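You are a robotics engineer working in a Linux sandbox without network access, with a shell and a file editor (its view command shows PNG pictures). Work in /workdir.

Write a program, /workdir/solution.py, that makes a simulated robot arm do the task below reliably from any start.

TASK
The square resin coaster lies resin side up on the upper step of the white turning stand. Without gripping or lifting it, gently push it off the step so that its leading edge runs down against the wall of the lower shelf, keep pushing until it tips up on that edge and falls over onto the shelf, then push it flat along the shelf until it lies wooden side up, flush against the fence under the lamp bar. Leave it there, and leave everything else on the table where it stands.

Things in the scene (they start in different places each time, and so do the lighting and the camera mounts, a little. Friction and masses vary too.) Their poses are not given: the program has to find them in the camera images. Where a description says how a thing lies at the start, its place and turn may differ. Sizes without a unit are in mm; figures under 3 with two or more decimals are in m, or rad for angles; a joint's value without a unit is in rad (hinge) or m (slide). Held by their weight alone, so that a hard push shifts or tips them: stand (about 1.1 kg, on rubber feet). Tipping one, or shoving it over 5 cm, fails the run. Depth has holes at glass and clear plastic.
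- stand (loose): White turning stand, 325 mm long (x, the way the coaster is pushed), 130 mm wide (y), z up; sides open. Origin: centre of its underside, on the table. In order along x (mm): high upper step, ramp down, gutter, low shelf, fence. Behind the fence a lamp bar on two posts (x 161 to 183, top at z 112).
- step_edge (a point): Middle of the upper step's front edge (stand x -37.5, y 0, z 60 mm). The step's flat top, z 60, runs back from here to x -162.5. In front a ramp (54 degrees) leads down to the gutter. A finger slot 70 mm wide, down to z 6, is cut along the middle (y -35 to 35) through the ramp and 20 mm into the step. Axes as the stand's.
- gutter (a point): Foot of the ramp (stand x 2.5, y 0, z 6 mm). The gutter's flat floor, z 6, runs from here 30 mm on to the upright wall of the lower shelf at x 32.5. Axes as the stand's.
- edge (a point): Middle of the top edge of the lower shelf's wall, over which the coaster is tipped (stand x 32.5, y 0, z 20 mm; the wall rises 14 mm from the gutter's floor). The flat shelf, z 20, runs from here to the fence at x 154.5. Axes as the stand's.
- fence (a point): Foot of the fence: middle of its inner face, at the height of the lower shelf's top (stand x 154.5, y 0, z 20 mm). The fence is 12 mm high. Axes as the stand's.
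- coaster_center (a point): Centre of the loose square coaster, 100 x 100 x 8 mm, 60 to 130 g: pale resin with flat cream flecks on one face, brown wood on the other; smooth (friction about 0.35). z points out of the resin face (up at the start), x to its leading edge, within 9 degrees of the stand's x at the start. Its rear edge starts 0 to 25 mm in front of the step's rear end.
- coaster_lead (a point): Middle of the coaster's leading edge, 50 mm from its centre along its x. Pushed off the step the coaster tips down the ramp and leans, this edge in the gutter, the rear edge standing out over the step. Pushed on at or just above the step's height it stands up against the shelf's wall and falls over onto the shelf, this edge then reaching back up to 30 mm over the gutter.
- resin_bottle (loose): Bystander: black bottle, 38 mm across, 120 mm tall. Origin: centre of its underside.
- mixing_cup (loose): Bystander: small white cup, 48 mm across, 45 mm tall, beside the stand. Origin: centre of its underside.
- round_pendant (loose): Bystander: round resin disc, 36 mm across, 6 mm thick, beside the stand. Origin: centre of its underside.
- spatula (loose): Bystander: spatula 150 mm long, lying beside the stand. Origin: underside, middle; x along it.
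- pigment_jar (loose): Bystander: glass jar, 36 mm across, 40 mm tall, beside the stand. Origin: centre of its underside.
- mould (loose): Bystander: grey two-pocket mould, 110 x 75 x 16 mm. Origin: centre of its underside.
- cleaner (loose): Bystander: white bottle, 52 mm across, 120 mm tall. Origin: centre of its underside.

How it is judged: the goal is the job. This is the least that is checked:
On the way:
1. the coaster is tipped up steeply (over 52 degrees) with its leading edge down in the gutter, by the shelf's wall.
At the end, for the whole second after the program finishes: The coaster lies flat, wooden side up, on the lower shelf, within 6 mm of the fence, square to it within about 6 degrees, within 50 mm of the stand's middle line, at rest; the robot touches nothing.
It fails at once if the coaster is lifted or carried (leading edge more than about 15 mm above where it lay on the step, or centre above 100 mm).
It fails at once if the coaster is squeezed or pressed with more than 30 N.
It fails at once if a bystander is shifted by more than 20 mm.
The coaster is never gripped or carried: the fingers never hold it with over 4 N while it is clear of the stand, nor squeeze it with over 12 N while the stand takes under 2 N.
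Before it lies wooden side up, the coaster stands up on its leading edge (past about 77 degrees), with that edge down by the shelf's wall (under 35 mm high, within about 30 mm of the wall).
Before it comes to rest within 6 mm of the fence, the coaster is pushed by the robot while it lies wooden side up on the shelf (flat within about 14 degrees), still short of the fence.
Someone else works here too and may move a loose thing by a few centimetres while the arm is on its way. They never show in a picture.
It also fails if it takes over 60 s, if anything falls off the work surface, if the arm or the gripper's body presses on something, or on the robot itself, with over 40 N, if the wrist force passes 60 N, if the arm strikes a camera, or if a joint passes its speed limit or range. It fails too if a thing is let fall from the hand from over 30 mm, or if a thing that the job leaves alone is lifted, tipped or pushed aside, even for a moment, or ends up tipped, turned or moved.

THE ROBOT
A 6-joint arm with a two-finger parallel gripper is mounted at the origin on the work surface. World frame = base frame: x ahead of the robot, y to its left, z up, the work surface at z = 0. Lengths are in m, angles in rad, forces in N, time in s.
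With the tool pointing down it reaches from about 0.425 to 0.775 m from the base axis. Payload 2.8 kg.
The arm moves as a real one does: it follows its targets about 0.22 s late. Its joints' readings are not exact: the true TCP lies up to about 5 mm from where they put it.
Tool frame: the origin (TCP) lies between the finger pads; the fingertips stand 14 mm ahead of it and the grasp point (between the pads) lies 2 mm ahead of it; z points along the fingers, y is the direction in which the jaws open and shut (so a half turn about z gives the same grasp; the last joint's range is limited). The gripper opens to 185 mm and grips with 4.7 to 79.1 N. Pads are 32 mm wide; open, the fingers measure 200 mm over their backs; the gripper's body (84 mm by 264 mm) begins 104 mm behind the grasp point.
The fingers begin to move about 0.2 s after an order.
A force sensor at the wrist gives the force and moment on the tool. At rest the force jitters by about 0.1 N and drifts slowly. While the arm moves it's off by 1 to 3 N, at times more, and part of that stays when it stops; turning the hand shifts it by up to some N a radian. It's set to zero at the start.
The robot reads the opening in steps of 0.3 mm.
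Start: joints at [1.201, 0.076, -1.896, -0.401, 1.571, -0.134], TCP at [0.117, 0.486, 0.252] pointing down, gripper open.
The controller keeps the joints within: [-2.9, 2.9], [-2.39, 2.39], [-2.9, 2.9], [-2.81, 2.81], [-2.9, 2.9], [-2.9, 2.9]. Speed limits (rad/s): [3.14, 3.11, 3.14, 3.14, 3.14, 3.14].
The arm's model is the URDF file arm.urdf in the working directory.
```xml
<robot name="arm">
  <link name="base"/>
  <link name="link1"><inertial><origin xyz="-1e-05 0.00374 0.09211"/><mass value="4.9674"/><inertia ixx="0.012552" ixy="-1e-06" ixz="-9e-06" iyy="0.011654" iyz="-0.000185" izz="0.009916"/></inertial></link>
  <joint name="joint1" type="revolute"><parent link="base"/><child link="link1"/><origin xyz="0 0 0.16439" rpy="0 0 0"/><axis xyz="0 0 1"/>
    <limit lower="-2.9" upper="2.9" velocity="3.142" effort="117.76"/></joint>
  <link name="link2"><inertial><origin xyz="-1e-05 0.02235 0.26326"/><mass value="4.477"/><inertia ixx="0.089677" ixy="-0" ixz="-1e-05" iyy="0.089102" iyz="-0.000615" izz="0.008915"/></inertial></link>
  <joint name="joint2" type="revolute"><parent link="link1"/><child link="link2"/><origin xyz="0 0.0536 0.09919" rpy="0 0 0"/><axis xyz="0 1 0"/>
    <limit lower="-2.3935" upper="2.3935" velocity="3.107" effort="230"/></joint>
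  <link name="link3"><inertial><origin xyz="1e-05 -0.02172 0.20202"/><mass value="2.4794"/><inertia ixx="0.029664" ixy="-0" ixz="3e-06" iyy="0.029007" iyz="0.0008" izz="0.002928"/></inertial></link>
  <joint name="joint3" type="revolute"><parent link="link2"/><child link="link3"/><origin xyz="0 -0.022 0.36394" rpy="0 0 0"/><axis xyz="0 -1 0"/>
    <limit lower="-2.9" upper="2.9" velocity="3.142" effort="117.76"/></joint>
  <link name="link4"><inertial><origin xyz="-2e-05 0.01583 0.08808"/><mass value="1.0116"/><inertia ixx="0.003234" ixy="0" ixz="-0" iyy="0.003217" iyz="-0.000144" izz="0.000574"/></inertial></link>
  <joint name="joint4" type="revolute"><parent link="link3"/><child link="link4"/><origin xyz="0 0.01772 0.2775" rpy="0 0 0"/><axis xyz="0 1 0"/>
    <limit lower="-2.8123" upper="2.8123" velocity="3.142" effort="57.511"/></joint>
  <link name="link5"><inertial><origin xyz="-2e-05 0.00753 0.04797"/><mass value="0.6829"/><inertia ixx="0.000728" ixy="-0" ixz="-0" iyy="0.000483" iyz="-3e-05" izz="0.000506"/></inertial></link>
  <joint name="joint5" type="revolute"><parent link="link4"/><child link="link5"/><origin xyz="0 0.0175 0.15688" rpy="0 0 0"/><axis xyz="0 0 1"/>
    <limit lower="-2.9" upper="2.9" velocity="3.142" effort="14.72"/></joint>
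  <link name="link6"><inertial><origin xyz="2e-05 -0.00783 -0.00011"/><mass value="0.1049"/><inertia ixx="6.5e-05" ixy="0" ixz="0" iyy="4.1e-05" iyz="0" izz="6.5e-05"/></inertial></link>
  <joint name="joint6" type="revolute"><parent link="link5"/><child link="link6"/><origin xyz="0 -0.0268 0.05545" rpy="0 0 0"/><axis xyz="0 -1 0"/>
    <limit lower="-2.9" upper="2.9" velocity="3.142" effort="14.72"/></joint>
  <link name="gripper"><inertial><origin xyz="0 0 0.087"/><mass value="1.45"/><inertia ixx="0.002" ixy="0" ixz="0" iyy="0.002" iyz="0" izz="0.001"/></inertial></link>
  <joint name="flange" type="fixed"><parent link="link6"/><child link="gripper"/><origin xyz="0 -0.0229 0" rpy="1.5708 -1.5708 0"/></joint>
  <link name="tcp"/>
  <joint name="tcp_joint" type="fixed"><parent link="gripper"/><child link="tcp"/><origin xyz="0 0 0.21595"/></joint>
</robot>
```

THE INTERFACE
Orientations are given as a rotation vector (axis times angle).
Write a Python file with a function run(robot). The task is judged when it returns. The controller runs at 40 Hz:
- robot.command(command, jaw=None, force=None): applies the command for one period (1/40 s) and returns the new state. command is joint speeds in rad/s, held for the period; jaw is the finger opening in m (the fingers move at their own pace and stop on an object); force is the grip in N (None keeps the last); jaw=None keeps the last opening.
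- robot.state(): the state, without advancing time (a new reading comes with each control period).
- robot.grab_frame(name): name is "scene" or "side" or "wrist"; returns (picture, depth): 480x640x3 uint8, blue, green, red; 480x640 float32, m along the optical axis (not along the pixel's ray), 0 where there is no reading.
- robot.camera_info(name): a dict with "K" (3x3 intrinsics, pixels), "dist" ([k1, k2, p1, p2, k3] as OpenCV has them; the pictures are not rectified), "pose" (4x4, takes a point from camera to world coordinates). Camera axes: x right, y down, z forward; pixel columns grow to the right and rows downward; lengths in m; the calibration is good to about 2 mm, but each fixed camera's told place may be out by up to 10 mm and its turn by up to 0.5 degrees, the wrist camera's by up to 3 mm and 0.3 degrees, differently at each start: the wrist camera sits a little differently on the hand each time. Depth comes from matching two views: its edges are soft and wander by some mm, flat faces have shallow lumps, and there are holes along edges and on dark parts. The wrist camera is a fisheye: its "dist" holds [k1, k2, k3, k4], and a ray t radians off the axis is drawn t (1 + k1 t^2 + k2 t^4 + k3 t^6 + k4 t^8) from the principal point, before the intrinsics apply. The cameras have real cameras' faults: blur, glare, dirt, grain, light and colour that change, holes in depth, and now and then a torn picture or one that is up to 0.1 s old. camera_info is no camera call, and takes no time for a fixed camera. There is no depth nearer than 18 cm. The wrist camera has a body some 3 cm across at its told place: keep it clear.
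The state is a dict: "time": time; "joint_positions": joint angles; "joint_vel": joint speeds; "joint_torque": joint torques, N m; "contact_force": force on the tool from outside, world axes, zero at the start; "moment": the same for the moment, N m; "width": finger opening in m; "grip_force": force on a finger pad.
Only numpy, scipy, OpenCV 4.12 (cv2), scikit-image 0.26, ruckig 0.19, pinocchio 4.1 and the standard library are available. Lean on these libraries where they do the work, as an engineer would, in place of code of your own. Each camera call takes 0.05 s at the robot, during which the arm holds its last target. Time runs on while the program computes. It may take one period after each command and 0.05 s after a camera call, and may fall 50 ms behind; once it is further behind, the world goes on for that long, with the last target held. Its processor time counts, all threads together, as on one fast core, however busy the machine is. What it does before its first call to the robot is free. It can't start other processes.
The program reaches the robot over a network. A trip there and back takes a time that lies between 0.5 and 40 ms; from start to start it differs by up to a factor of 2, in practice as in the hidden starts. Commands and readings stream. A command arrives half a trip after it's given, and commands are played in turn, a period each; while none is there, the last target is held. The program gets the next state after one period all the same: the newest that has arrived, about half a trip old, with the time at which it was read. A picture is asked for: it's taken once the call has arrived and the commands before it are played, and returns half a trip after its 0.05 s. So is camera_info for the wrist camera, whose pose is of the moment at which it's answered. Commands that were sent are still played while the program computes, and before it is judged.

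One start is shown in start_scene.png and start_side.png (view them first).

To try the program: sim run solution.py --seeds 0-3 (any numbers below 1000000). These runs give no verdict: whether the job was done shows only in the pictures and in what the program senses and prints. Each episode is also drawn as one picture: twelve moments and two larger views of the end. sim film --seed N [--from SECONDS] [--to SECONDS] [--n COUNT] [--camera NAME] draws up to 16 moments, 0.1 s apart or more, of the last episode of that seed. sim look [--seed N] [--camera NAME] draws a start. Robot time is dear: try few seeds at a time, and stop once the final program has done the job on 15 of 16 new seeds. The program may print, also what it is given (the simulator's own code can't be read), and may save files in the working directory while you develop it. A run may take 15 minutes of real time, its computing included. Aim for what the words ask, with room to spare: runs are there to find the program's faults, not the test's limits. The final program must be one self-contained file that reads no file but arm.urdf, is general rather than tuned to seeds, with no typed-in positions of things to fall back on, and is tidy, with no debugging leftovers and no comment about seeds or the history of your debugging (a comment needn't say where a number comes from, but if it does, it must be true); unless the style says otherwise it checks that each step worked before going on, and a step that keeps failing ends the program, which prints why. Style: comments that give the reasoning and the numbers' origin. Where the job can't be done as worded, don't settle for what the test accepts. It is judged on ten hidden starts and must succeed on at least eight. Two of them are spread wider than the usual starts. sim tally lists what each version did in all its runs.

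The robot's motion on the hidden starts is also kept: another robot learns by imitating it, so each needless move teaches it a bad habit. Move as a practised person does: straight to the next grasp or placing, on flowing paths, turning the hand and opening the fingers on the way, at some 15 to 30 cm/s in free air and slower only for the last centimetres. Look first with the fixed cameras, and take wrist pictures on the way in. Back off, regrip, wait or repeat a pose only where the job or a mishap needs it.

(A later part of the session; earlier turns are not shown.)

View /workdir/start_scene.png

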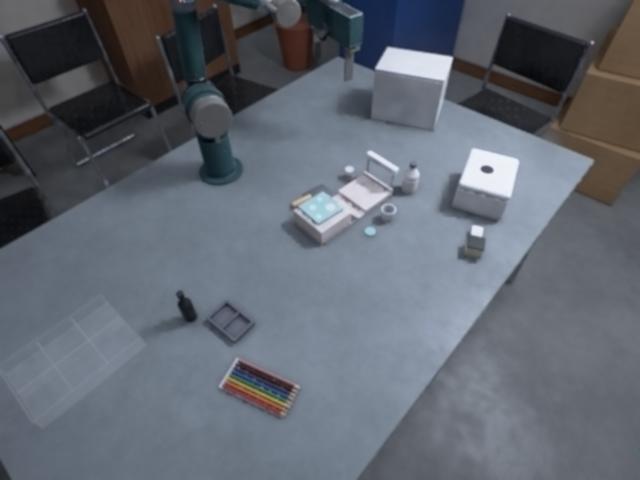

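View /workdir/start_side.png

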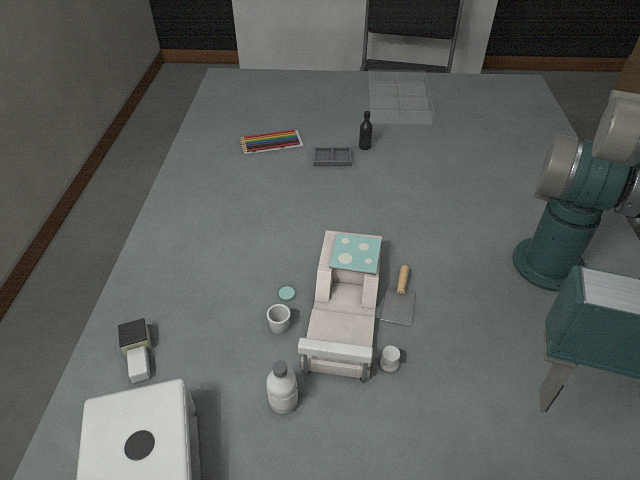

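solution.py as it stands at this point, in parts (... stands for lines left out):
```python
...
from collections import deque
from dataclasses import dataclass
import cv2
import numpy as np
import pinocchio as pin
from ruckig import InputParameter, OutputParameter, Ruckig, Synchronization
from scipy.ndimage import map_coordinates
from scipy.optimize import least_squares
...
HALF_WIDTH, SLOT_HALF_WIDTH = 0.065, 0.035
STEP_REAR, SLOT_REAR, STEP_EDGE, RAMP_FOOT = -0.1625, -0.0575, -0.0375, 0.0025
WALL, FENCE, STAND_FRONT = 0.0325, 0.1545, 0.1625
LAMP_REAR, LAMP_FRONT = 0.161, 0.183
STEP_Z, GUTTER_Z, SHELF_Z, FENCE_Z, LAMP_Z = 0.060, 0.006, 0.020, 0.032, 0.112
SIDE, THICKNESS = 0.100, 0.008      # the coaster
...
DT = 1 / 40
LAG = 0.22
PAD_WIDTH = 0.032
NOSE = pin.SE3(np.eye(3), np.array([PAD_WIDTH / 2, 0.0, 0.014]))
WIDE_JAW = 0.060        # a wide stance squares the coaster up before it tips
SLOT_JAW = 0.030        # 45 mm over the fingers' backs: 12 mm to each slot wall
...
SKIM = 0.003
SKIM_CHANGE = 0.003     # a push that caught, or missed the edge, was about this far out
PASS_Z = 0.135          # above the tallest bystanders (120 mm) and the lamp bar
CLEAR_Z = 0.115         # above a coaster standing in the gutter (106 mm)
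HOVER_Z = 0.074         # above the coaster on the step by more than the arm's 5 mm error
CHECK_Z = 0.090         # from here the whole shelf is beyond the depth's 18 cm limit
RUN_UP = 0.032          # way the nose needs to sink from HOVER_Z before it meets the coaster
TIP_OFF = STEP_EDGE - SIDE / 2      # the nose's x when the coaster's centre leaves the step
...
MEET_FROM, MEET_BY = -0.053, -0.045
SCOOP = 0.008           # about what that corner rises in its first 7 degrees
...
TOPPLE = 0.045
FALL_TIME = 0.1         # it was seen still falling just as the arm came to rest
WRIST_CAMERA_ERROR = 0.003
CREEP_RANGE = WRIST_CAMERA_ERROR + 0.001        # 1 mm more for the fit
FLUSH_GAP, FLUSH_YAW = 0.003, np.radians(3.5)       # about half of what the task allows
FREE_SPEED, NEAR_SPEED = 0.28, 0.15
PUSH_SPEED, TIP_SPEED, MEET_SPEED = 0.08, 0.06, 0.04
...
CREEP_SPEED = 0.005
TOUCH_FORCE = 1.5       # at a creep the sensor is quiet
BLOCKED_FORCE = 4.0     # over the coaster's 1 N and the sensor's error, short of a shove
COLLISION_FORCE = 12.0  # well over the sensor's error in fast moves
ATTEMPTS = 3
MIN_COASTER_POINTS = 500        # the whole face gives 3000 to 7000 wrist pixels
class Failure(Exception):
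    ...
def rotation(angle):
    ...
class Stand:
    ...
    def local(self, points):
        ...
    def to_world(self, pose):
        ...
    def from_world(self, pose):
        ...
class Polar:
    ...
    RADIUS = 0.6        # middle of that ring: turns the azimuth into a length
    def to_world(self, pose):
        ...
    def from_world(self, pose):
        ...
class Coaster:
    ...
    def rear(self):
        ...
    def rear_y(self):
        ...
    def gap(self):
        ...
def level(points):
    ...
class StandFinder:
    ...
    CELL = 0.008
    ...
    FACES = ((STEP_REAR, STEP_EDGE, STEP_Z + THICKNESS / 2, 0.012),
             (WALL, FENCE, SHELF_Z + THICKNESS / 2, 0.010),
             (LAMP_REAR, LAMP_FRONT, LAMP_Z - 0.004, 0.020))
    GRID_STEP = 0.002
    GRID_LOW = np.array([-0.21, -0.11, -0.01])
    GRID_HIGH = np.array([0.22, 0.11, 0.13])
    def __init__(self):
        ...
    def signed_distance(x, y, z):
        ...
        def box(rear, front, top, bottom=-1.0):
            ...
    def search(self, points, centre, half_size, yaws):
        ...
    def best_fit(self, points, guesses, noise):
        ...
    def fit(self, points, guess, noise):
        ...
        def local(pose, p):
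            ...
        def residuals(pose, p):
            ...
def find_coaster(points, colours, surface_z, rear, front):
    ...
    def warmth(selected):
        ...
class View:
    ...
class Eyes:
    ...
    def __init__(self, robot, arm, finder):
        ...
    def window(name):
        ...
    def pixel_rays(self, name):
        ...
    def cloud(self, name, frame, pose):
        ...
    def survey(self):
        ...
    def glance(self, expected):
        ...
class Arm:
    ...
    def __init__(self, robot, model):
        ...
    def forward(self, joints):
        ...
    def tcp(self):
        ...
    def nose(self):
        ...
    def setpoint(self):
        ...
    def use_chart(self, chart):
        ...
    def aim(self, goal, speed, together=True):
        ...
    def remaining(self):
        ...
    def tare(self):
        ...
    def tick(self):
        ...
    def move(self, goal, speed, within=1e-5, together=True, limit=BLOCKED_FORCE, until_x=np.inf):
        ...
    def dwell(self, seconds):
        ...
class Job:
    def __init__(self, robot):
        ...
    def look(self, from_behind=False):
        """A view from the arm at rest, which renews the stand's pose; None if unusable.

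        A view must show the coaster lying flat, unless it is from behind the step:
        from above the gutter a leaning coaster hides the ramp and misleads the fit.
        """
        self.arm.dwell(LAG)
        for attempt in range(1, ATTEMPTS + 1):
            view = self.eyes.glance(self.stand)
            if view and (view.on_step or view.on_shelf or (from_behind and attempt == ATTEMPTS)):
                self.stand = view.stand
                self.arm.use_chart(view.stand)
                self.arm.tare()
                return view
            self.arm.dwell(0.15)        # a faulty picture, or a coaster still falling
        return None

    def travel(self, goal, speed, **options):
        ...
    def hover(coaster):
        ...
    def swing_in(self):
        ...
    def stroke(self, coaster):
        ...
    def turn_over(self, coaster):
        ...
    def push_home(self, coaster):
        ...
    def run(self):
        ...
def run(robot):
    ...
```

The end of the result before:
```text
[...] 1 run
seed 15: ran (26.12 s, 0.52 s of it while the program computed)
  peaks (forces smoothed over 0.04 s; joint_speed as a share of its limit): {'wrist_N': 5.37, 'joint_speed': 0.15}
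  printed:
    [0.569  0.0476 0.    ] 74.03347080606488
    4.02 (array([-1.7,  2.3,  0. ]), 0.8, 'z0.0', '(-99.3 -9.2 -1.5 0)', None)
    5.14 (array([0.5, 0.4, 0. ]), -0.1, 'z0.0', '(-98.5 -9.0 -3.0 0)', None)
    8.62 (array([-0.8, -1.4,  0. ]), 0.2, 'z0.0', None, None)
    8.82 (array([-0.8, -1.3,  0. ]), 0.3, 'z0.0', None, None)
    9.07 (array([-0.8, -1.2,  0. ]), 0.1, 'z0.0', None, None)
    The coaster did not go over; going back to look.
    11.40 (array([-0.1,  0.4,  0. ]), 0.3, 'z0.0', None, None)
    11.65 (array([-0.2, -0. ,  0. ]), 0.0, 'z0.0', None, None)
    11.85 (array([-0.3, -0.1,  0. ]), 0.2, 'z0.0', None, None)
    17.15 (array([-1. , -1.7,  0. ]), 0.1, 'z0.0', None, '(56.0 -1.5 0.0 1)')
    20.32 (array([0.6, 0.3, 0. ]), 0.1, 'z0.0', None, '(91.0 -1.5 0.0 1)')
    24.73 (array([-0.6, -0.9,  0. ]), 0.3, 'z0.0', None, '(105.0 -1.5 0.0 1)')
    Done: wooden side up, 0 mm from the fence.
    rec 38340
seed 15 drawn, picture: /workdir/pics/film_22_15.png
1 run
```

```bash
cd /workdir; sed -i 's/^TOUCH_FORCE = 1.5 .*/TOUCH_FORCE = 2.0       # the reading was seen to stray by up to 1.3 N as the creep begins/; s/a leaning coaster hides the ramp and misleads the fit/a leaning coaster hides the ramp and can mislead the fit/' solution.py; cat solution.py; awk 'length>110' solution.py
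```

```text
"""Turn a resin coaster over on its turning stand, by pushing alone.

The hand points down with its x along the stand, so the wrist camera looks the
way of the push and the narrow edges of the two fingers bear on the coaster's
edge. Two contacts either side of its middle square it up as it slides.

    1. Find the stand with the fixed cameras and swing in behind the step.
    2. In one stroke push the coaster off the step, upright and over.
    3. Dip into the finger slot and push it along the shelf to the fence.
    4. Lift the hand clear and check the result.

Lengths are in m. Sizes are those of the task description unless a comment says
otherwise. "Stand coordinates" have x along the push and z up from the table.
"""
from collections import deque
from dataclasses import dataclass

import cv2
import numpy as np
import pinocchio as pin
from ruckig import InputParameter, OutputParameter, Ruckig, Synchronization
from scipy.ndimage import map_coordinates
from scipy.optimize import least_squares

# The stand, in stand coordinates.
HALF_WIDTH, SLOT_HALF_WIDTH = 0.065, 0.035
STEP_REAR, SLOT_REAR, STEP_EDGE, RAMP_FOOT = -0.1625, -0.0575, -0.0375, 0.0025
WALL, FENCE, STAND_FRONT = 0.0325, 0.1545, 0.1625
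LAMP_REAR, LAMP_FRONT = 0.161, 0.183
STEP_Z, GUTTER_Z, SHELF_Z, FENCE_Z, LAMP_Z = 0.060, 0.006, 0.020, 0.032, 0.112
SIDE, THICKNESS = 0.100, 0.008      # the coaster

# The robot. The point steered is the "nose": midway between the leading corners
# of the fingertips, half a pad's width ahead of the TCP and 14 mm below it.
DT = 1 / 40
LAG = 0.22
PAD_WIDTH = 0.032
NOSE = pin.SE3(np.eye(3), np.array([PAD_WIDTH / 2, 0.0, 0.014]))
WIDE_JAW = 0.060        # a wide stance squares the coaster up before it tips
SLOT_JAW = 0.030        # 45 mm over the fingers' backs: 12 mm to each slot wall

# The fingertips skim this far above step and shelf. The arm was measured to
# settle about 1 mm high, which puts them halfway up the coaster's 8 mm edge.
SKIM = 0.003
SKIM_CHANGE = 0.003     # a push that caught, or missed the edge, was about this far out
PASS_Z = 0.135          # above the tallest bystanders (120 mm) and the lamp bar
CLEAR_Z = 0.115         # above a coaster standing in the gutter (106 mm)
HOVER_Z = 0.074         # above the coaster on the step by more than the arm's 5 mm error
CHECK_Z = 0.090         # from here the whole shelf is beyond the depth's 18 cm limit
RUN_UP = 0.032          # way the nose needs to sink from HOVER_Z before it meets the coaster
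TIP_OFF = STEP_EDGE - SIDE / 2      # the nose's x when the coaster's centre leaves the step
# Leaning against the wall, its rear corner is at x -50 mm, z 70 mm. The nose was
# measured to meet it between these x. Rising sooner would put the tips above it.
MEET_FROM, MEET_BY = -0.053, -0.045
SCOOP = 0.008           # about what that corner rises in its first 7 degrees
# The coaster overbalances about 6 degrees past upright, with the nose at x 30 mm.
TOPPLE = 0.045
FALL_TIME = 0.1         # it was seen still falling just as the arm came to rest
WRIST_CAMERA_ERROR = 0.003
CREEP_RANGE = WRIST_CAMERA_ERROR + 0.001        # 1 mm more for the fit
FLUSH_GAP, FLUSH_YAW = 0.003, np.radians(3.5)       # about half of what the task allows

FREE_SPEED, NEAR_SPEED = 0.28, 0.15
PUSH_SPEED, TIP_SPEED, MEET_SPEED = 0.08, 0.06, 0.04
# The stand was measured to slide at about 5 N. The arm runs on for LAG after a
# touch, which at this speed is 1 mm, most of it taken up by the arm's give.
CREEP_SPEED = 0.005
TOUCH_FORCE = 2.0       # the reading was seen to stray by up to 1.3 N as the creep begins
BLOCKED_FORCE = 4.0     # over the coaster's 1 N and the sensor's error, short of a shove
COLLISION_FORCE = 12.0  # well over the sensor's error in fast moves
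ATTEMPTS = 3
MIN_COASTER_POINTS = 500        # the whole face gives 3000 to 7000 wrist pixels


class Failure(Exception):
    """A step that cannot be completed; the message says why."""


def rotation(angle):
    c, s = np.cos(angle), np.sin(angle)
    return np.array([[c, -s, 0], [s, c, 0], [0, 0, 1]])


@dataclass
class Stand:
    """Pose of the stand. As a chart it maps (x, y, z, yaw) to the world and back."""
    origin: np.ndarray
    yaw: float

    def local(self, points):
        return (points - self.origin) @ rotation(self.yaw)

    def to_world(self, pose):
        return np.r_[self.origin + rotation(self.yaw) @ pose[:3], pose[3] + self.yaw]

    def from_world(self, pose):
        return np.r_[self.local(pose[:3]), pose[3] - self.yaw]


class Polar:
    """Chart (arc, radius, z, yaw) in which a move swings round the arm's base
    and so stays in the ring that the downward tool can reach."""
    RADIUS = 0.6        # middle of that ring: turns the azimuth into a length

    def to_world(self, pose):
        azimuth = pose[0] / self.RADIUS
        return np.r_[pose[1] * np.cos(azimuth), pose[1] * np.sin(azimuth), pose[2:]]

    def from_world(self, pose):
        return np.r_[np.arctan2(pose[1], pose[0]) * self.RADIUS, np.hypot(*pose[:2]), pose[2:]]


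@dataclass
class Coaster:
    """A coaster lying flat, in stand coordinates."""
    x: float
    y: float
    yaw: float
    wood_up: bool

    @property
    def rear(self):
        """x of its rearmost corner."""
        return self.x - SIDE / 2 * (np.cos(self.yaw) + abs(np.sin(self.yaw)))

    @property
    def rear_y(self):
        """y of the middle of its rear edge."""
        return self.y - SIDE / 2 * np.sin(self.yaw)

    @property
    def gap(self):
        """From the middle of its front edge to the fence."""
        return FENCE - self.x - SIDE / 2


# ---------------------------------------------------------------- perception

def level(points):
    """Heights above the table, which cancels a camera's error in tilt and height.

    Returns the levelled points and the table's plane z = a x + b y + c as seen.
    """
    design = np.c_[points[:, :2], np.ones(len(points))]
    sample, z = design[::5], points[::5, 2]
    near = np.abs(z) < 0.03
    if near.sum() < 100:
        return points, np.zeros(3)
    plane = np.array([0, 0, np.median(z[near])])
    for tolerance in (0.012, 0.006, 0.003):
        on = np.abs(z - sample @ plane) < tolerance
        plane = np.linalg.lstsq(sample[on], z[on], rcond=None)[0]
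    return np.c_[points[:, :2], points[:, 2] - design @ plane], plane


class StandFinder:
    """Finds the stand in levelled points: a template search, then a surface fit."""
    CELL = 0.008
    # Level faces as (rear, front, height, tolerance). The bands of step and
    # shelf are centred so as to hold with or without the coaster on them.
    FACES = ((STEP_REAR, STEP_EDGE, STEP_Z + THICKNESS / 2, 0.012),
             (WALL, FENCE, SHELF_Z + THICKNESS / 2, 0.010),
             (LAMP_REAR, LAMP_FRONT, LAMP_Z - 0.004, 0.020))
    GRID_STEP = 0.002
    GRID_LOW = np.array([-0.21, -0.11, -0.01])
    GRID_HIGH = np.array([0.22, 0.11, 0.13])

    def __init__(self):
        axes = [np.arange(lo, hi, self.GRID_STEP) for lo, hi in zip(self.GRID_LOW, self.GRID_HIGH)]
        self.distance = self.signed_distance(*np.meshgrid(*axes, indexing="ij"))

    @staticmethod
    def signed_distance(x, y, z):
        """Distance to the surface of stand and table, negative inside."""
        def box(rear, front, top, bottom=-1.0):
            d = np.stack([np.maximum(rear - x, x - front), np.abs(y) - HALF_WIDTH,
                          np.maximum(bottom - z, z - top)])
            return np.linalg.norm(np.maximum(d, 0), axis=0) + np.minimum(d.max(axis=0), 0)

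        slope = np.arctan2(STEP_Z - GUTTER_Z, RAMP_FOOT - STEP_EDGE)
        ramp = (x - STEP_EDGE) * np.sin(slope) + (z - STEP_Z) * np.cos(slope)
        slot = np.maximum(SLOT_REAR - x, np.abs(y) - SLOT_HALF_WIDTH)
        step = np.max([box(STEP_REAR, WALL, STEP_Z), ramp, -slot], axis=0)
        return np.min([z, step,
                       box(STEP_REAR, STAND_FRONT, GUTTER_Z),
                       box(WALL, STAND_FRONT, SHELF_Z),
                       box(FENCE, STAND_FRONT, FENCE_Z),
                       # The bar's 16 mm depth is an estimate from the pictures.
                       box(LAMP_REAR, LAMP_FRONT, LAMP_Z, LAMP_Z - 0.016)], axis=0)

    def search(self, points, centre, half_size, yaws):
        """The (x, y, yaw) at which most of each face is seen at its own height."""
        n = int(2 * half_size / self.CELL)
        corner = np.asarray(centre) - half_size
        cells = np.floor((points[:, :2] - corner) / self.CELL).astype(int)
        inside = ((cells >= 0) & (cells < n)).all(axis=1)
        index, z = cells[inside] @ [1, n], points[inside, 2]
        count = np.maximum(np.bincount(index, minlength=n * n), 1)
        shares = [(np.bincount(index, np.abs(z - height) < tolerance, n * n) / count)
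                  .reshape(n, n).astype(np.float32) for _, _, height, tolerance in self.FACES]
        reach = int(np.hypot(LAMP_FRONT, HALF_WIDTH) / self.CELL) + 1
        u, v = np.meshgrid(*2 * [np.arange(-reach, reach + 1) * self.CELL])
        best, best_score = None, -1.0
        for yaw in yaws:
            x, y = u * np.cos(yaw) + v * np.sin(yaw), v * np.cos(yaw) - u * np.sin(yaw)
            score = 0
            for share, (rear, front, _, _) in zip(shares, self.FACES):
                face = ((x > rear) & (x < front) & (np.abs(y) < HALF_WIDTH)).astype(np.float32)
                seen = cv2.filter2D(share, -1, face / face.sum(), borderType=cv2.BORDER_CONSTANT)
                # The root favours part of every face over all of one, such as a box's lid.
                score = score + np.sqrt(np.maximum(seen, 0) + 0.02)
            _, top, _, cell = cv2.minMaxLoc(score)
            if top > best_score:
                best, best_score = np.r_[corner + (np.array(cell) + 0.5) * self.CELL, yaw], top
        return best

    def best_fit(self, points, guesses, noise):
        """The refined guess that puts most points on the stand, or None if none is a stand."""
        support, pose = max((self.fit(points, guess, noise) for guess in guesses), key=lambda fit: fit[0])
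        return pose if support > 100 else None

    def fit(self, points, guess, noise):
        """Refines (x, y, yaw); returns (points on the surface less points off it, pose)."""
        def local(pose, p):
            return Stand(np.r_[pose[:2], 0], pose[2]).local(p)

        def residuals(pose, p):
            cells = (local(pose, p) - self.GRID_LOW) / self.GRID_STEP
            return map_coordinates(self.distance, cells.T, order=1, mode="nearest")

        x, y, z = local(guess, points).T
        near = (x > STEP_REAR - 0.02) & (x < LAMP_FRONT + 0.015) & (np.abs(y) < HALF_WIDTH + 0.02)
        near &= z < LAMP_Z + 0.01
        coaster = (np.abs(z - STEP_Z - THICKNESS) < THICKNESS / 2) & (x < 0)
        coaster |= (np.abs(z - SHELF_Z - THICKNESS) < THICKNESS / 2) & (x > 0)
        used = points[near & ~coaster]
        if len(used) < 300:
            return 0, guess
        stride = len(used) // 4000 + 1
        used = used[::stride]
        result = least_squares(residuals, guess, args=(used,), loss="cauchy", f_scale=noise,
                               x_scale=[1, 1, 8], xtol=1e-4, ftol=1e-4, gtol=None, max_nfev=15)
        # Bare table fits anywhere, so only raised points count as evidence.
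        raised = used[:, 2] > SHELF_Z - 0.008
        on_surface = np.abs(result.fun[raised]) < 2 * noise
        return stride * (on_surface.sum() - (~on_surface).sum()), result.x


def find_coaster(points, colours, surface_z, rear, front):
    """The coaster lying flat on the surface at surface_z between rear and front, or None.

    The points are in stand coordinates. Those at the height of its top vote for
    a square that covers them, all others against. Holes in the depth, which
    glare leaves on the pale resin, then cost nothing.
    """
    cell, half_width = 0.001, HALF_WIDTH + SIDE / 2
    x, y, z = points.T
    region = (x > rear) & (x < front) & (np.abs(y) < half_width)
    top = region & (np.abs(z - surface_z - THICKNESS) < THICKNESS / 2)
    if top.sum() < MIN_COASTER_POINTS:
        return None
    corner = np.array([rear, -half_width])
    size = (int((front - rear) / cell) + 1, int(2 * half_width / cell) + 1)
    column, row = ((points[region, :2] - corner) / cell).astype(int).T
    votes = np.bincount(row * size[0] + column, np.where(top[region], 1, -1), size[0] * size[1])
    votes = votes.reshape(size[::-1]).astype(np.float32)
    best_score = -np.inf
    for degrees in np.arange(-24, 25, 1.5):
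        turn = cv2.getRotationMatrix2D((size[0] / 2, size[1] / 2), degrees, 1)
        # An odd box has a middle cell; the blur picks the middle of a flat peak.
        sums = cv2.boxFilter(cv2.warpAffine(votes, turn, size), -1, (round(SIDE / cell) + 1,) * 2,
                             normalize=False, borderType=cv2.BORDER_CONSTANT)
        _, score, _, place = cv2.minMaxLoc(cv2.GaussianBlur(sums, (5, 5), 0))
        if score > best_score:
            best_score, yaw = score, np.radians(degrees)
            centre = corner + (cv2.invertAffineTransform(turn) @ [*place, 1] + 0.5) * cell
    in_square = np.abs(((points - np.r_[centre, 0]) @ rotation(yaw))[:, :2]).max(axis=1) < SIDE / 2
    face = in_square & top
    # Lying flat, 98 % of the points in the square were measured to be at that height.
    if face.sum() < max(MIN_COASTER_POINTS, 0.94 * (in_square & region).sum()):
        return None

    def warmth(selected):
        blue, _, red = np.median(colours[selected], axis=0)
        return (red - blue) / (red + blue + 1)

    # Compared with the white stand, to cancel the colour of the light. Wood was
    # measured at over 0.1 warmer than the stand, the resin always cooler.
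    stand = (np.abs(y) < HALF_WIDTH) & (np.abs(x) < FENCE) & (z > GUTTER_Z / 2) & ~in_square
    return Coaster(*centre, yaw, warmth(face) > warmth(stand) + 0.02)


@dataclass
class View:
    """What one wrist picture showed."""
    stand: Stand
    on_step: Coaster | None
    on_shelf: Coaster | None


class Eyes:
    """Turns the three cameras' pictures into poses of stand and coaster."""

    def __init__(self, robot, arm, finder):
        self.robot, self.arm, self.finder = robot, arm, finder
        self.info = {name: robot.camera_info(name) for name in ("scene", "side", "wrist")}
        self.rays = {name: self.pixel_rays(name) for name in self.info}
        # The arm is still at rest, so the told pose gives the camera's place on the hand.
        self.mount = arm.tcp().inverse().homogeneous @ self.info["wrist"]["pose"]

    @staticmethod
    def window(name):
        """The pixels used: every other one of a fixed camera; of the fisheye the
        middle part above the gripper's body, which fills the picture's bottom."""
        return np.s_[20:310, 170:470] if name == "wrist" else np.s_[::2, ::2]

    def pixel_rays(self, name):
        rows, columns = np.mgrid[:480, :640]
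        pixels = np.dstack([columns, rows])[self.window(name)].reshape(-1, 1, 2).astype(float)
< truncated lines 320-343 >
...None:
                return Stand(np.r_[pose[:2], 0], pose[2])
        raise Failure("the fixed cameras do not show the stand")

    def glance(self, expected):
        """One wrist picture. None unless it shows the stand near where expected."""
        # The picture is taken as the call arrives, so the last joint readings
        # suit it better than a pose asked for afterwards.
        hand = self.arm.tcp()
        camera = hand.homogeneous @ self.mount
        points, colours = self.cloud("wrist", self.robot.grab_frame("wrist"), camera)
        fingers = (np.abs((points - hand.translation) @ hand.rotation) < [0.025, 0.05, 0.02]).all(axis=1)
        points, plane = level(points[~fingers])
        colours = colours[~fingers]
        # Wide enough for a stand that someone has moved by a few centimetres.
        guess = self.finder.search(points[::2], expected.origin[:2], 0.28,
                                   expected.yaw + np.radians(np.arange(-18, 19, 6)))
        pose = self.finder.best_fit(points, [guess, np.r_[expected.origin[:2], expected.yaw]], noise=0.002)
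        if pose is None:
            return None
        points = Stand(np.r_[pose[:2], 0], pose[2]).local(points)
        # Touch tests found the joint readings good to 1 mm in height, better than
        # this camera. So the table stays at z = 0 as far as the camera's error allows.
        seen_z = plane @ np.r_[camera[:2, 3], 1]
        table_z = np.clip(0, seen_z - WRIST_CAMERA_ERROR, seen_z + WRIST_CAMERA_ERROR)
        return View(stand=Stand(np.r_[pose[:2], table_z], pose[2]),
                    on_step=find_coaster(points, colours, STEP_Z, STEP_REAR - SIDE / 2, WALL),
                    on_shelf=find_coaster(points, colours, SHELF_Z, STEP_EDGE, FENCE))


# -------------------------------------------------------------------- motion

class Arm:
    """Steers the nose, tool pointing down, on jerk-limited paths in a chart.

    A new goal may be given at any moment and is blended into the running move.
    """

    def __init__(self, robot, model):
        self.robot, self.model, self.data = robot, model, model.createData()
        self.frame = model.getFrameId("tcp")
        self.state = robot.state()
        self.joints = np.array(self.state["joint_positions"])
        self.jaw = None
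        self.forces = deque([np.zeros(3)], maxlen=20)
        self.zero_force = np.zeros(3)
        self.chart = Polar()
        self.generator, self.input, self.output = Ruckig(4, DT), InputParameter(4), OutputParameter(4)
        self.input.max_acceleration = [0.6, 0.6, 0.6, 2.0]
        self.input.max_jerk = [4.0, 4.0, 4.0, 12.0]
        self.input.current_position = self.input.target_position = self.nose().tolist()

    def forward(self, joints):
        pin.framesForwardKinematics(self.model, self.data, joints)
        return self.data.oMf[self.frame].copy()

    def tcp(self):
        return self.forward(np.asarray(self.state["joint_positions"]))

    def nose(self):
        """The measured pose of the nose in the present chart."""
        pose = self.tcp() * NOSE
        # Yaw is kept within half a turn of the start's, roughly world +y.
        yaw = np.pi / 2 + np.arctan2(-pose.rotation[0, 0], pose.rotation[1, 0])
        return self.chart.from_world(np.r_[pose.translation, yaw])

    @property
    def setpoint(self):
        return np.array(self.input.current_position)

    def use_chart(self, chart):
        """Changes chart; to be done at rest, or between nearly equal charts."""
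        self.input.current_position = chart.from_world(self.chart.to_world(self.setpoint)).tolist()
        goal = self.chart.to_world(np.array(self.input.target_position))
        self.input.target_position = chart.from_world(goal).tolist()
        self.chart = chart

    def aim(self, goal, speed, together=True):
        """Sets the goal. The axes arrive together, or else each as soon as it can."""
        self.input.target_position = [float(value) for value in goal]
        self.input.max_velocity = [*np.broadcast_to(speed, 3), 1.0]
        self.input.synchronization = Synchronization.Phase if together else Synchronization.No

    def remaining(self):
        return np.linalg.norm((self.input.target_position - self.setpoint)[:3])

    def tare(self):
        """Takes the last half second's force as zero: the sensor shifts as the arm moves."""
        self.zero_force = np.median(self.forces, axis=0)

    def tick(self):
        """One control period along the path."""
        self.generator.update(self.input, self.output)
        self.output.pass_to_input(self.input)
        pose = self.chart.to_world(self.setpoint)
        goal = pin.SE3(rotation(pose[3]) @ np.diag([1.0, -1.0, -1.0]), pose[:3]) * NOSE.inverse()
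        joints = self.joints.copy()
        for _ in range(2):      # Newton steps; the goal is a few mm away at most
            error = pin.log6(self.forward(joints).actInv(goal)).vector
            jacobian = pin.computeFrameJacobian(self.model, self.data, joints, self.frame, pin.LOCAL)
            joints += np.linalg.solve(jacobian, error)
        speeds = (joints - self.joints) / DT
        if (np.abs(joints) > self.model.upperPositionLimit - 0.02).any() \
                or (np.abs(speeds) > 0.8 * self.model.velocityLimit).any():
            raise Failure("the path leaves the arm's reach")
        self.joints = joints
        self.state = self.robot.command(speeds, jaw=self.jaw)
        self.forces.append(np.asarray(self.state["contact_force"]))

    def move(self, goal, speed, within=1e-5, together=True, limit=BLOCKED_FORCE, until_x=np.inf):
        """Runs until within that distance of the goal, or past until_x on the way to it.

        Returns False, with the move still running, once the force passes limit.
        """
        self.aim(goal, speed, together)
        while self.remaining() > within and self.setpoint[0] < until_x:
            self.tick()
            # Four periods' mean: a brief knock or a spike of noise is no blockage.
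            if np.linalg.norm(np.mean(list(self.forces)[-4:], axis=0) - self.zero_force) > limit:
                return False
        return True

    def dwell(self, seconds):
        for _ in range(round(seconds / DT)):
            self.tick()


# ------------------------------------------------------------------- the job

class Job:
    def __init__(self, robot):
        # Both take time to build, which is free before the first call to the robot.
        finder, model = StandFinder(), pin.buildModelFromUrdf("arm.urdf")
        self.arm = Arm(robot, model)
        self.eyes = Eyes(robot, self.arm, finder)
        self.stand = self.eyes.survey()
        self.skim = SKIM

    def look(self, from_behind=False):
        """A view from the arm at rest, which renews the stand's pose; None if unusable.

        A view must show the coaster lying flat, unless it is from behind the step:
        from above the gutter a leaning coaster hides the ramp and can mislead the fit.
        """
        self.arm.dwell(LAG)
        for attempt in range(1, ATTEMPTS + 1):
            view = self.eyes.glance(self.stand)
            if view and (view.on_step or view.on_shelf or (from_behind and attempt == ATTEMPTS)):
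                self.stand = view.stand
                self.arm.use_chart(view.stand)
                self.arm.tare()
                return view
            self.arm.dwell(0.15)        # a faulty picture, or a coaster still falling
        return None

    def travel(self, goal, speed, **options):
        """A move through free air, where any contact is unforeseen."""
        if not self.arm.move(goal, speed, limit=COLLISION_FORCE, **options):
            self.arm.move(self.arm.nose() + [0, 0, 0.02, 0], NEAR_SPEED, limit=np.inf)
            raise Failure("the hand met something in free air")

    @staticmethod
    def hover(coaster):
        """Where the first stroke starts: behind the coaster, or else behind the step."""
        x, y = (coaster.rear, coaster.rear_y) if coaster else (STEP_REAR, 0.0)
        return np.array([x - RUN_UP, y, HOVER_Z, 0.0])

    def swing_in(self):
        """Round the base and over the stand to behind the coaster, in one move."""
        arm = self.arm
        arm.jaw = WIDE_JAW
        above = self.stand.to_world(np.array([STEP_REAR - 0.01, 0, PASS_Z, 0]))
        self.travel(arm.chart.from_world(above), FREE_SPEED, within=0.02)
        # The stand may have been moved since the survey: this picture bends the descent.
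        view = self.eyes.glance(self.stand)
        if view:
            # Its height is not used: in motion a late picture would falsify it.
            self.stand = Stand(view.stand.origin * [1, 1, 0], view.stand.yaw)
        goal = self.stand.to_world(self.hover(view and view.on_step))
        self.travel(arm.chart.from_world(goal), NEAR_SPEED, together=False)
        view = self.look()
        if not view:
            raise Failure("the wrist camera does not show the coaster on the stand")
        return view

    def stroke(self, coaster):
        """Pushes the coaster off the step, upright and over. False if blocked.

        With no coaster given it is taken to lean on the ramp already.
        """
        y, z = 0.0, STEP_Z + self.skim
        legs = []       # (x at which the leg ends, y, z, speeds, force limit)
        if coaster:
            # It needs both rails beside the slot under it as it tips, so it is
            # steered to the middle, at a slant well inside a friction cone of 0.35.
            way = max(TIP_OFF - coaster.rear, 0.001)
            slant = np.clip(coaster.rear_y / way, -0.25, 0.25)
            y = coaster.rear_y - slant * way
            steering = PUSH_SPEED * np.array([1, max(abs(slant), 0.02), 1])
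            legs += [(coaster.rear, coaster.rear_y, z, PUSH_SPEED, BLOCKED_FORCE),
                     (TIP_OFF, y, z, steering, BLOCKED_FORCE)]
        # The coaster slides down to the wall and leans there at 40 degrees. Its rear
        # corner must then climb the fingers, whose friction on it (about 0.7, as
        # measured) is close to the tan 40 = 0.84 that would jam it. So the fingers
        # slow down to meet it and, once in touch, rise with it for a few degrees.
        # A jam here ends with the rise, so only a harder knock stops these two legs.
        legs += [(MEET_FROM - 0.005, y, z, TIP_SPEED, BLOCKED_FORCE),
                 (MEET_BY, y, z, MEET_SPEED, COLLISION_FORCE),
                 (MEET_BY + 0.02, y, z + SCOOP, MEET_SPEED, COLLISION_FORCE),
                 (np.inf, y, z + SCOOP, TIP_SPEED, BLOCKED_FORCE)]
        return all(self.arm.move([TOPPLE, y, z, 0], speed, together=False, limit=limit, until_x=end)
                   for end, y, z, speed, limit in legs)

    def turn_over(self, coaster):
        """Strokes until the coaster lies on the shelf; returns the view that shows it."""
        arm = self.arm
        for _ in range(ATTEMPTS):
            start = self.hover(coaster)
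            # Only a late shift of stand or coaster leaves too little run-up to line up in.
            offset = arm.setpoint - start
            if offset[0] > 0.01 or abs(offset[1]) > 0.01 or abs(offset[3]) > 0.1:
                self.travel(start, NEAR_SPEED, within=0.002)
            completed = self.stroke(coaster)
            if completed:
                arm.jaw = SLOT_JAW
                arm.dwell(FALL_TIME)
                view = self.look()
                if view and view.on_shelf:
                    return view
            print("The coaster did not go over; going back to look.")
            # The camera sees nothing behind the fingers, so return over the top.
            arm.jaw = WIDE_JAW
            x, y = arm.nose()[:2]
            arm.move([x - 0.03, y, CLEAR_Z, 0], NEAR_SPEED, within=0.015, limit=np.inf)
            self.travel([start[0], start[1], CLEAR_Z, 0], FREE_SPEED, within=0.02)
            self.travel(start, NEAR_SPEED, together=False)
            view = self.look(from_behind=True)
            if not view:
                raise Failure("the wrist camera no longer shows the stand")
            if view.on_shelf:
                return view
            coaster = view.on_step
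            if completed:       # the fingers rode over it
                self.skim -= SKIM_CHANGE
            elif coaster:       # they caught on the step
                self.skim += SKIM_CHANGE
        raise Failure("the coaster would not turn over")

    def push_home(self, coaster):
        """Dips behind the coaster, pushes until the fence is felt, and lifts clear."""
        arm, z = self.arm, SHELF_Z + self.skim
        # Room behind the coaster's edge, and between the fingers and the slot's end.
        x = max(coaster.rear - 0.013, SLOT_REAR + PAD_WIDTH + 0.008)
        y = 0.0 if x - PAD_WIDTH < RAMP_FOOT else coaster.rear_y     # keep to the slot
        home = FENCE - SIDE
        arm.jaw = SLOT_JAW
        if arm.setpoint[0] < x:         # still over the step
            self.travel([x, y, HOVER_Z, 0], NEAR_SPEED, within=0.003)
        # Back over the coaster's edge first, then down, with the corner rounded.
        free = (arm.move([x, y, SHELF_Z + 0.02, 0], NEAR_SPEED, within=0.02)
                and arm.move([x, y, z, 0], NEAR_SPEED, within=0.002, together=False)
                and arm.move([home - CREEP_RANGE, y, z, 0], PUSH_SPEED, within=0.001, together=False))
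        if free:
            # Ends at the touch, or else well past it; the next picture judges the result.
            arm.tare()
            arm.move([home + 2 * CREEP_RANGE, y, z, 0], CREEP_SPEED, limit=TOUCH_FORCE)
        elif arm.nose()[0] < WALL + CREEP_RANGE:        # caught on the shelf's wall
            self.skim += SKIM_CHANGE
        # Leave the edge before rising, so that the fingers cannot lift it.
        x = arm.nose()[0] - 0.015
        arm.move([x, y, arm.setpoint[2], 0], NEAR_SPEED, within=0.009, limit=np.inf)
        arm.move([x, y, CHECK_Z, 0], NEAR_SPEED, together=False, limit=np.inf)

    def run(self):
        view = self.swing_in()
        if not view.on_shelf:
            view = self.turn_over(view.on_step)
        for attempt in range(ATTEMPTS + 1):
            coaster = view and view.on_shelf
            if not coaster:
                raise Failure("the coaster is no longer seen lying flat on the shelf")
            if not coaster.wood_up:
                raise Failure("the coaster lies resin side up on the shelf, where no push can turn it")
            if coaster.gap < FLUSH_GAP and abs(coaster.yaw) < FLUSH_YAW:
                print(f"Done: wooden side up, {max(coaster.gap, 0) * 1000:.0f} mm from the fence.")
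                return
            if attempt < ATTEMPTS:
                self.push_home(coaster)
                view = self.look()
        raise Failure("the coaster would not lie flush against the fence")


def run(robot):
    try:
        Job(robot).run()
    except Failure as failure:
        print("Stopped:", failure)
```

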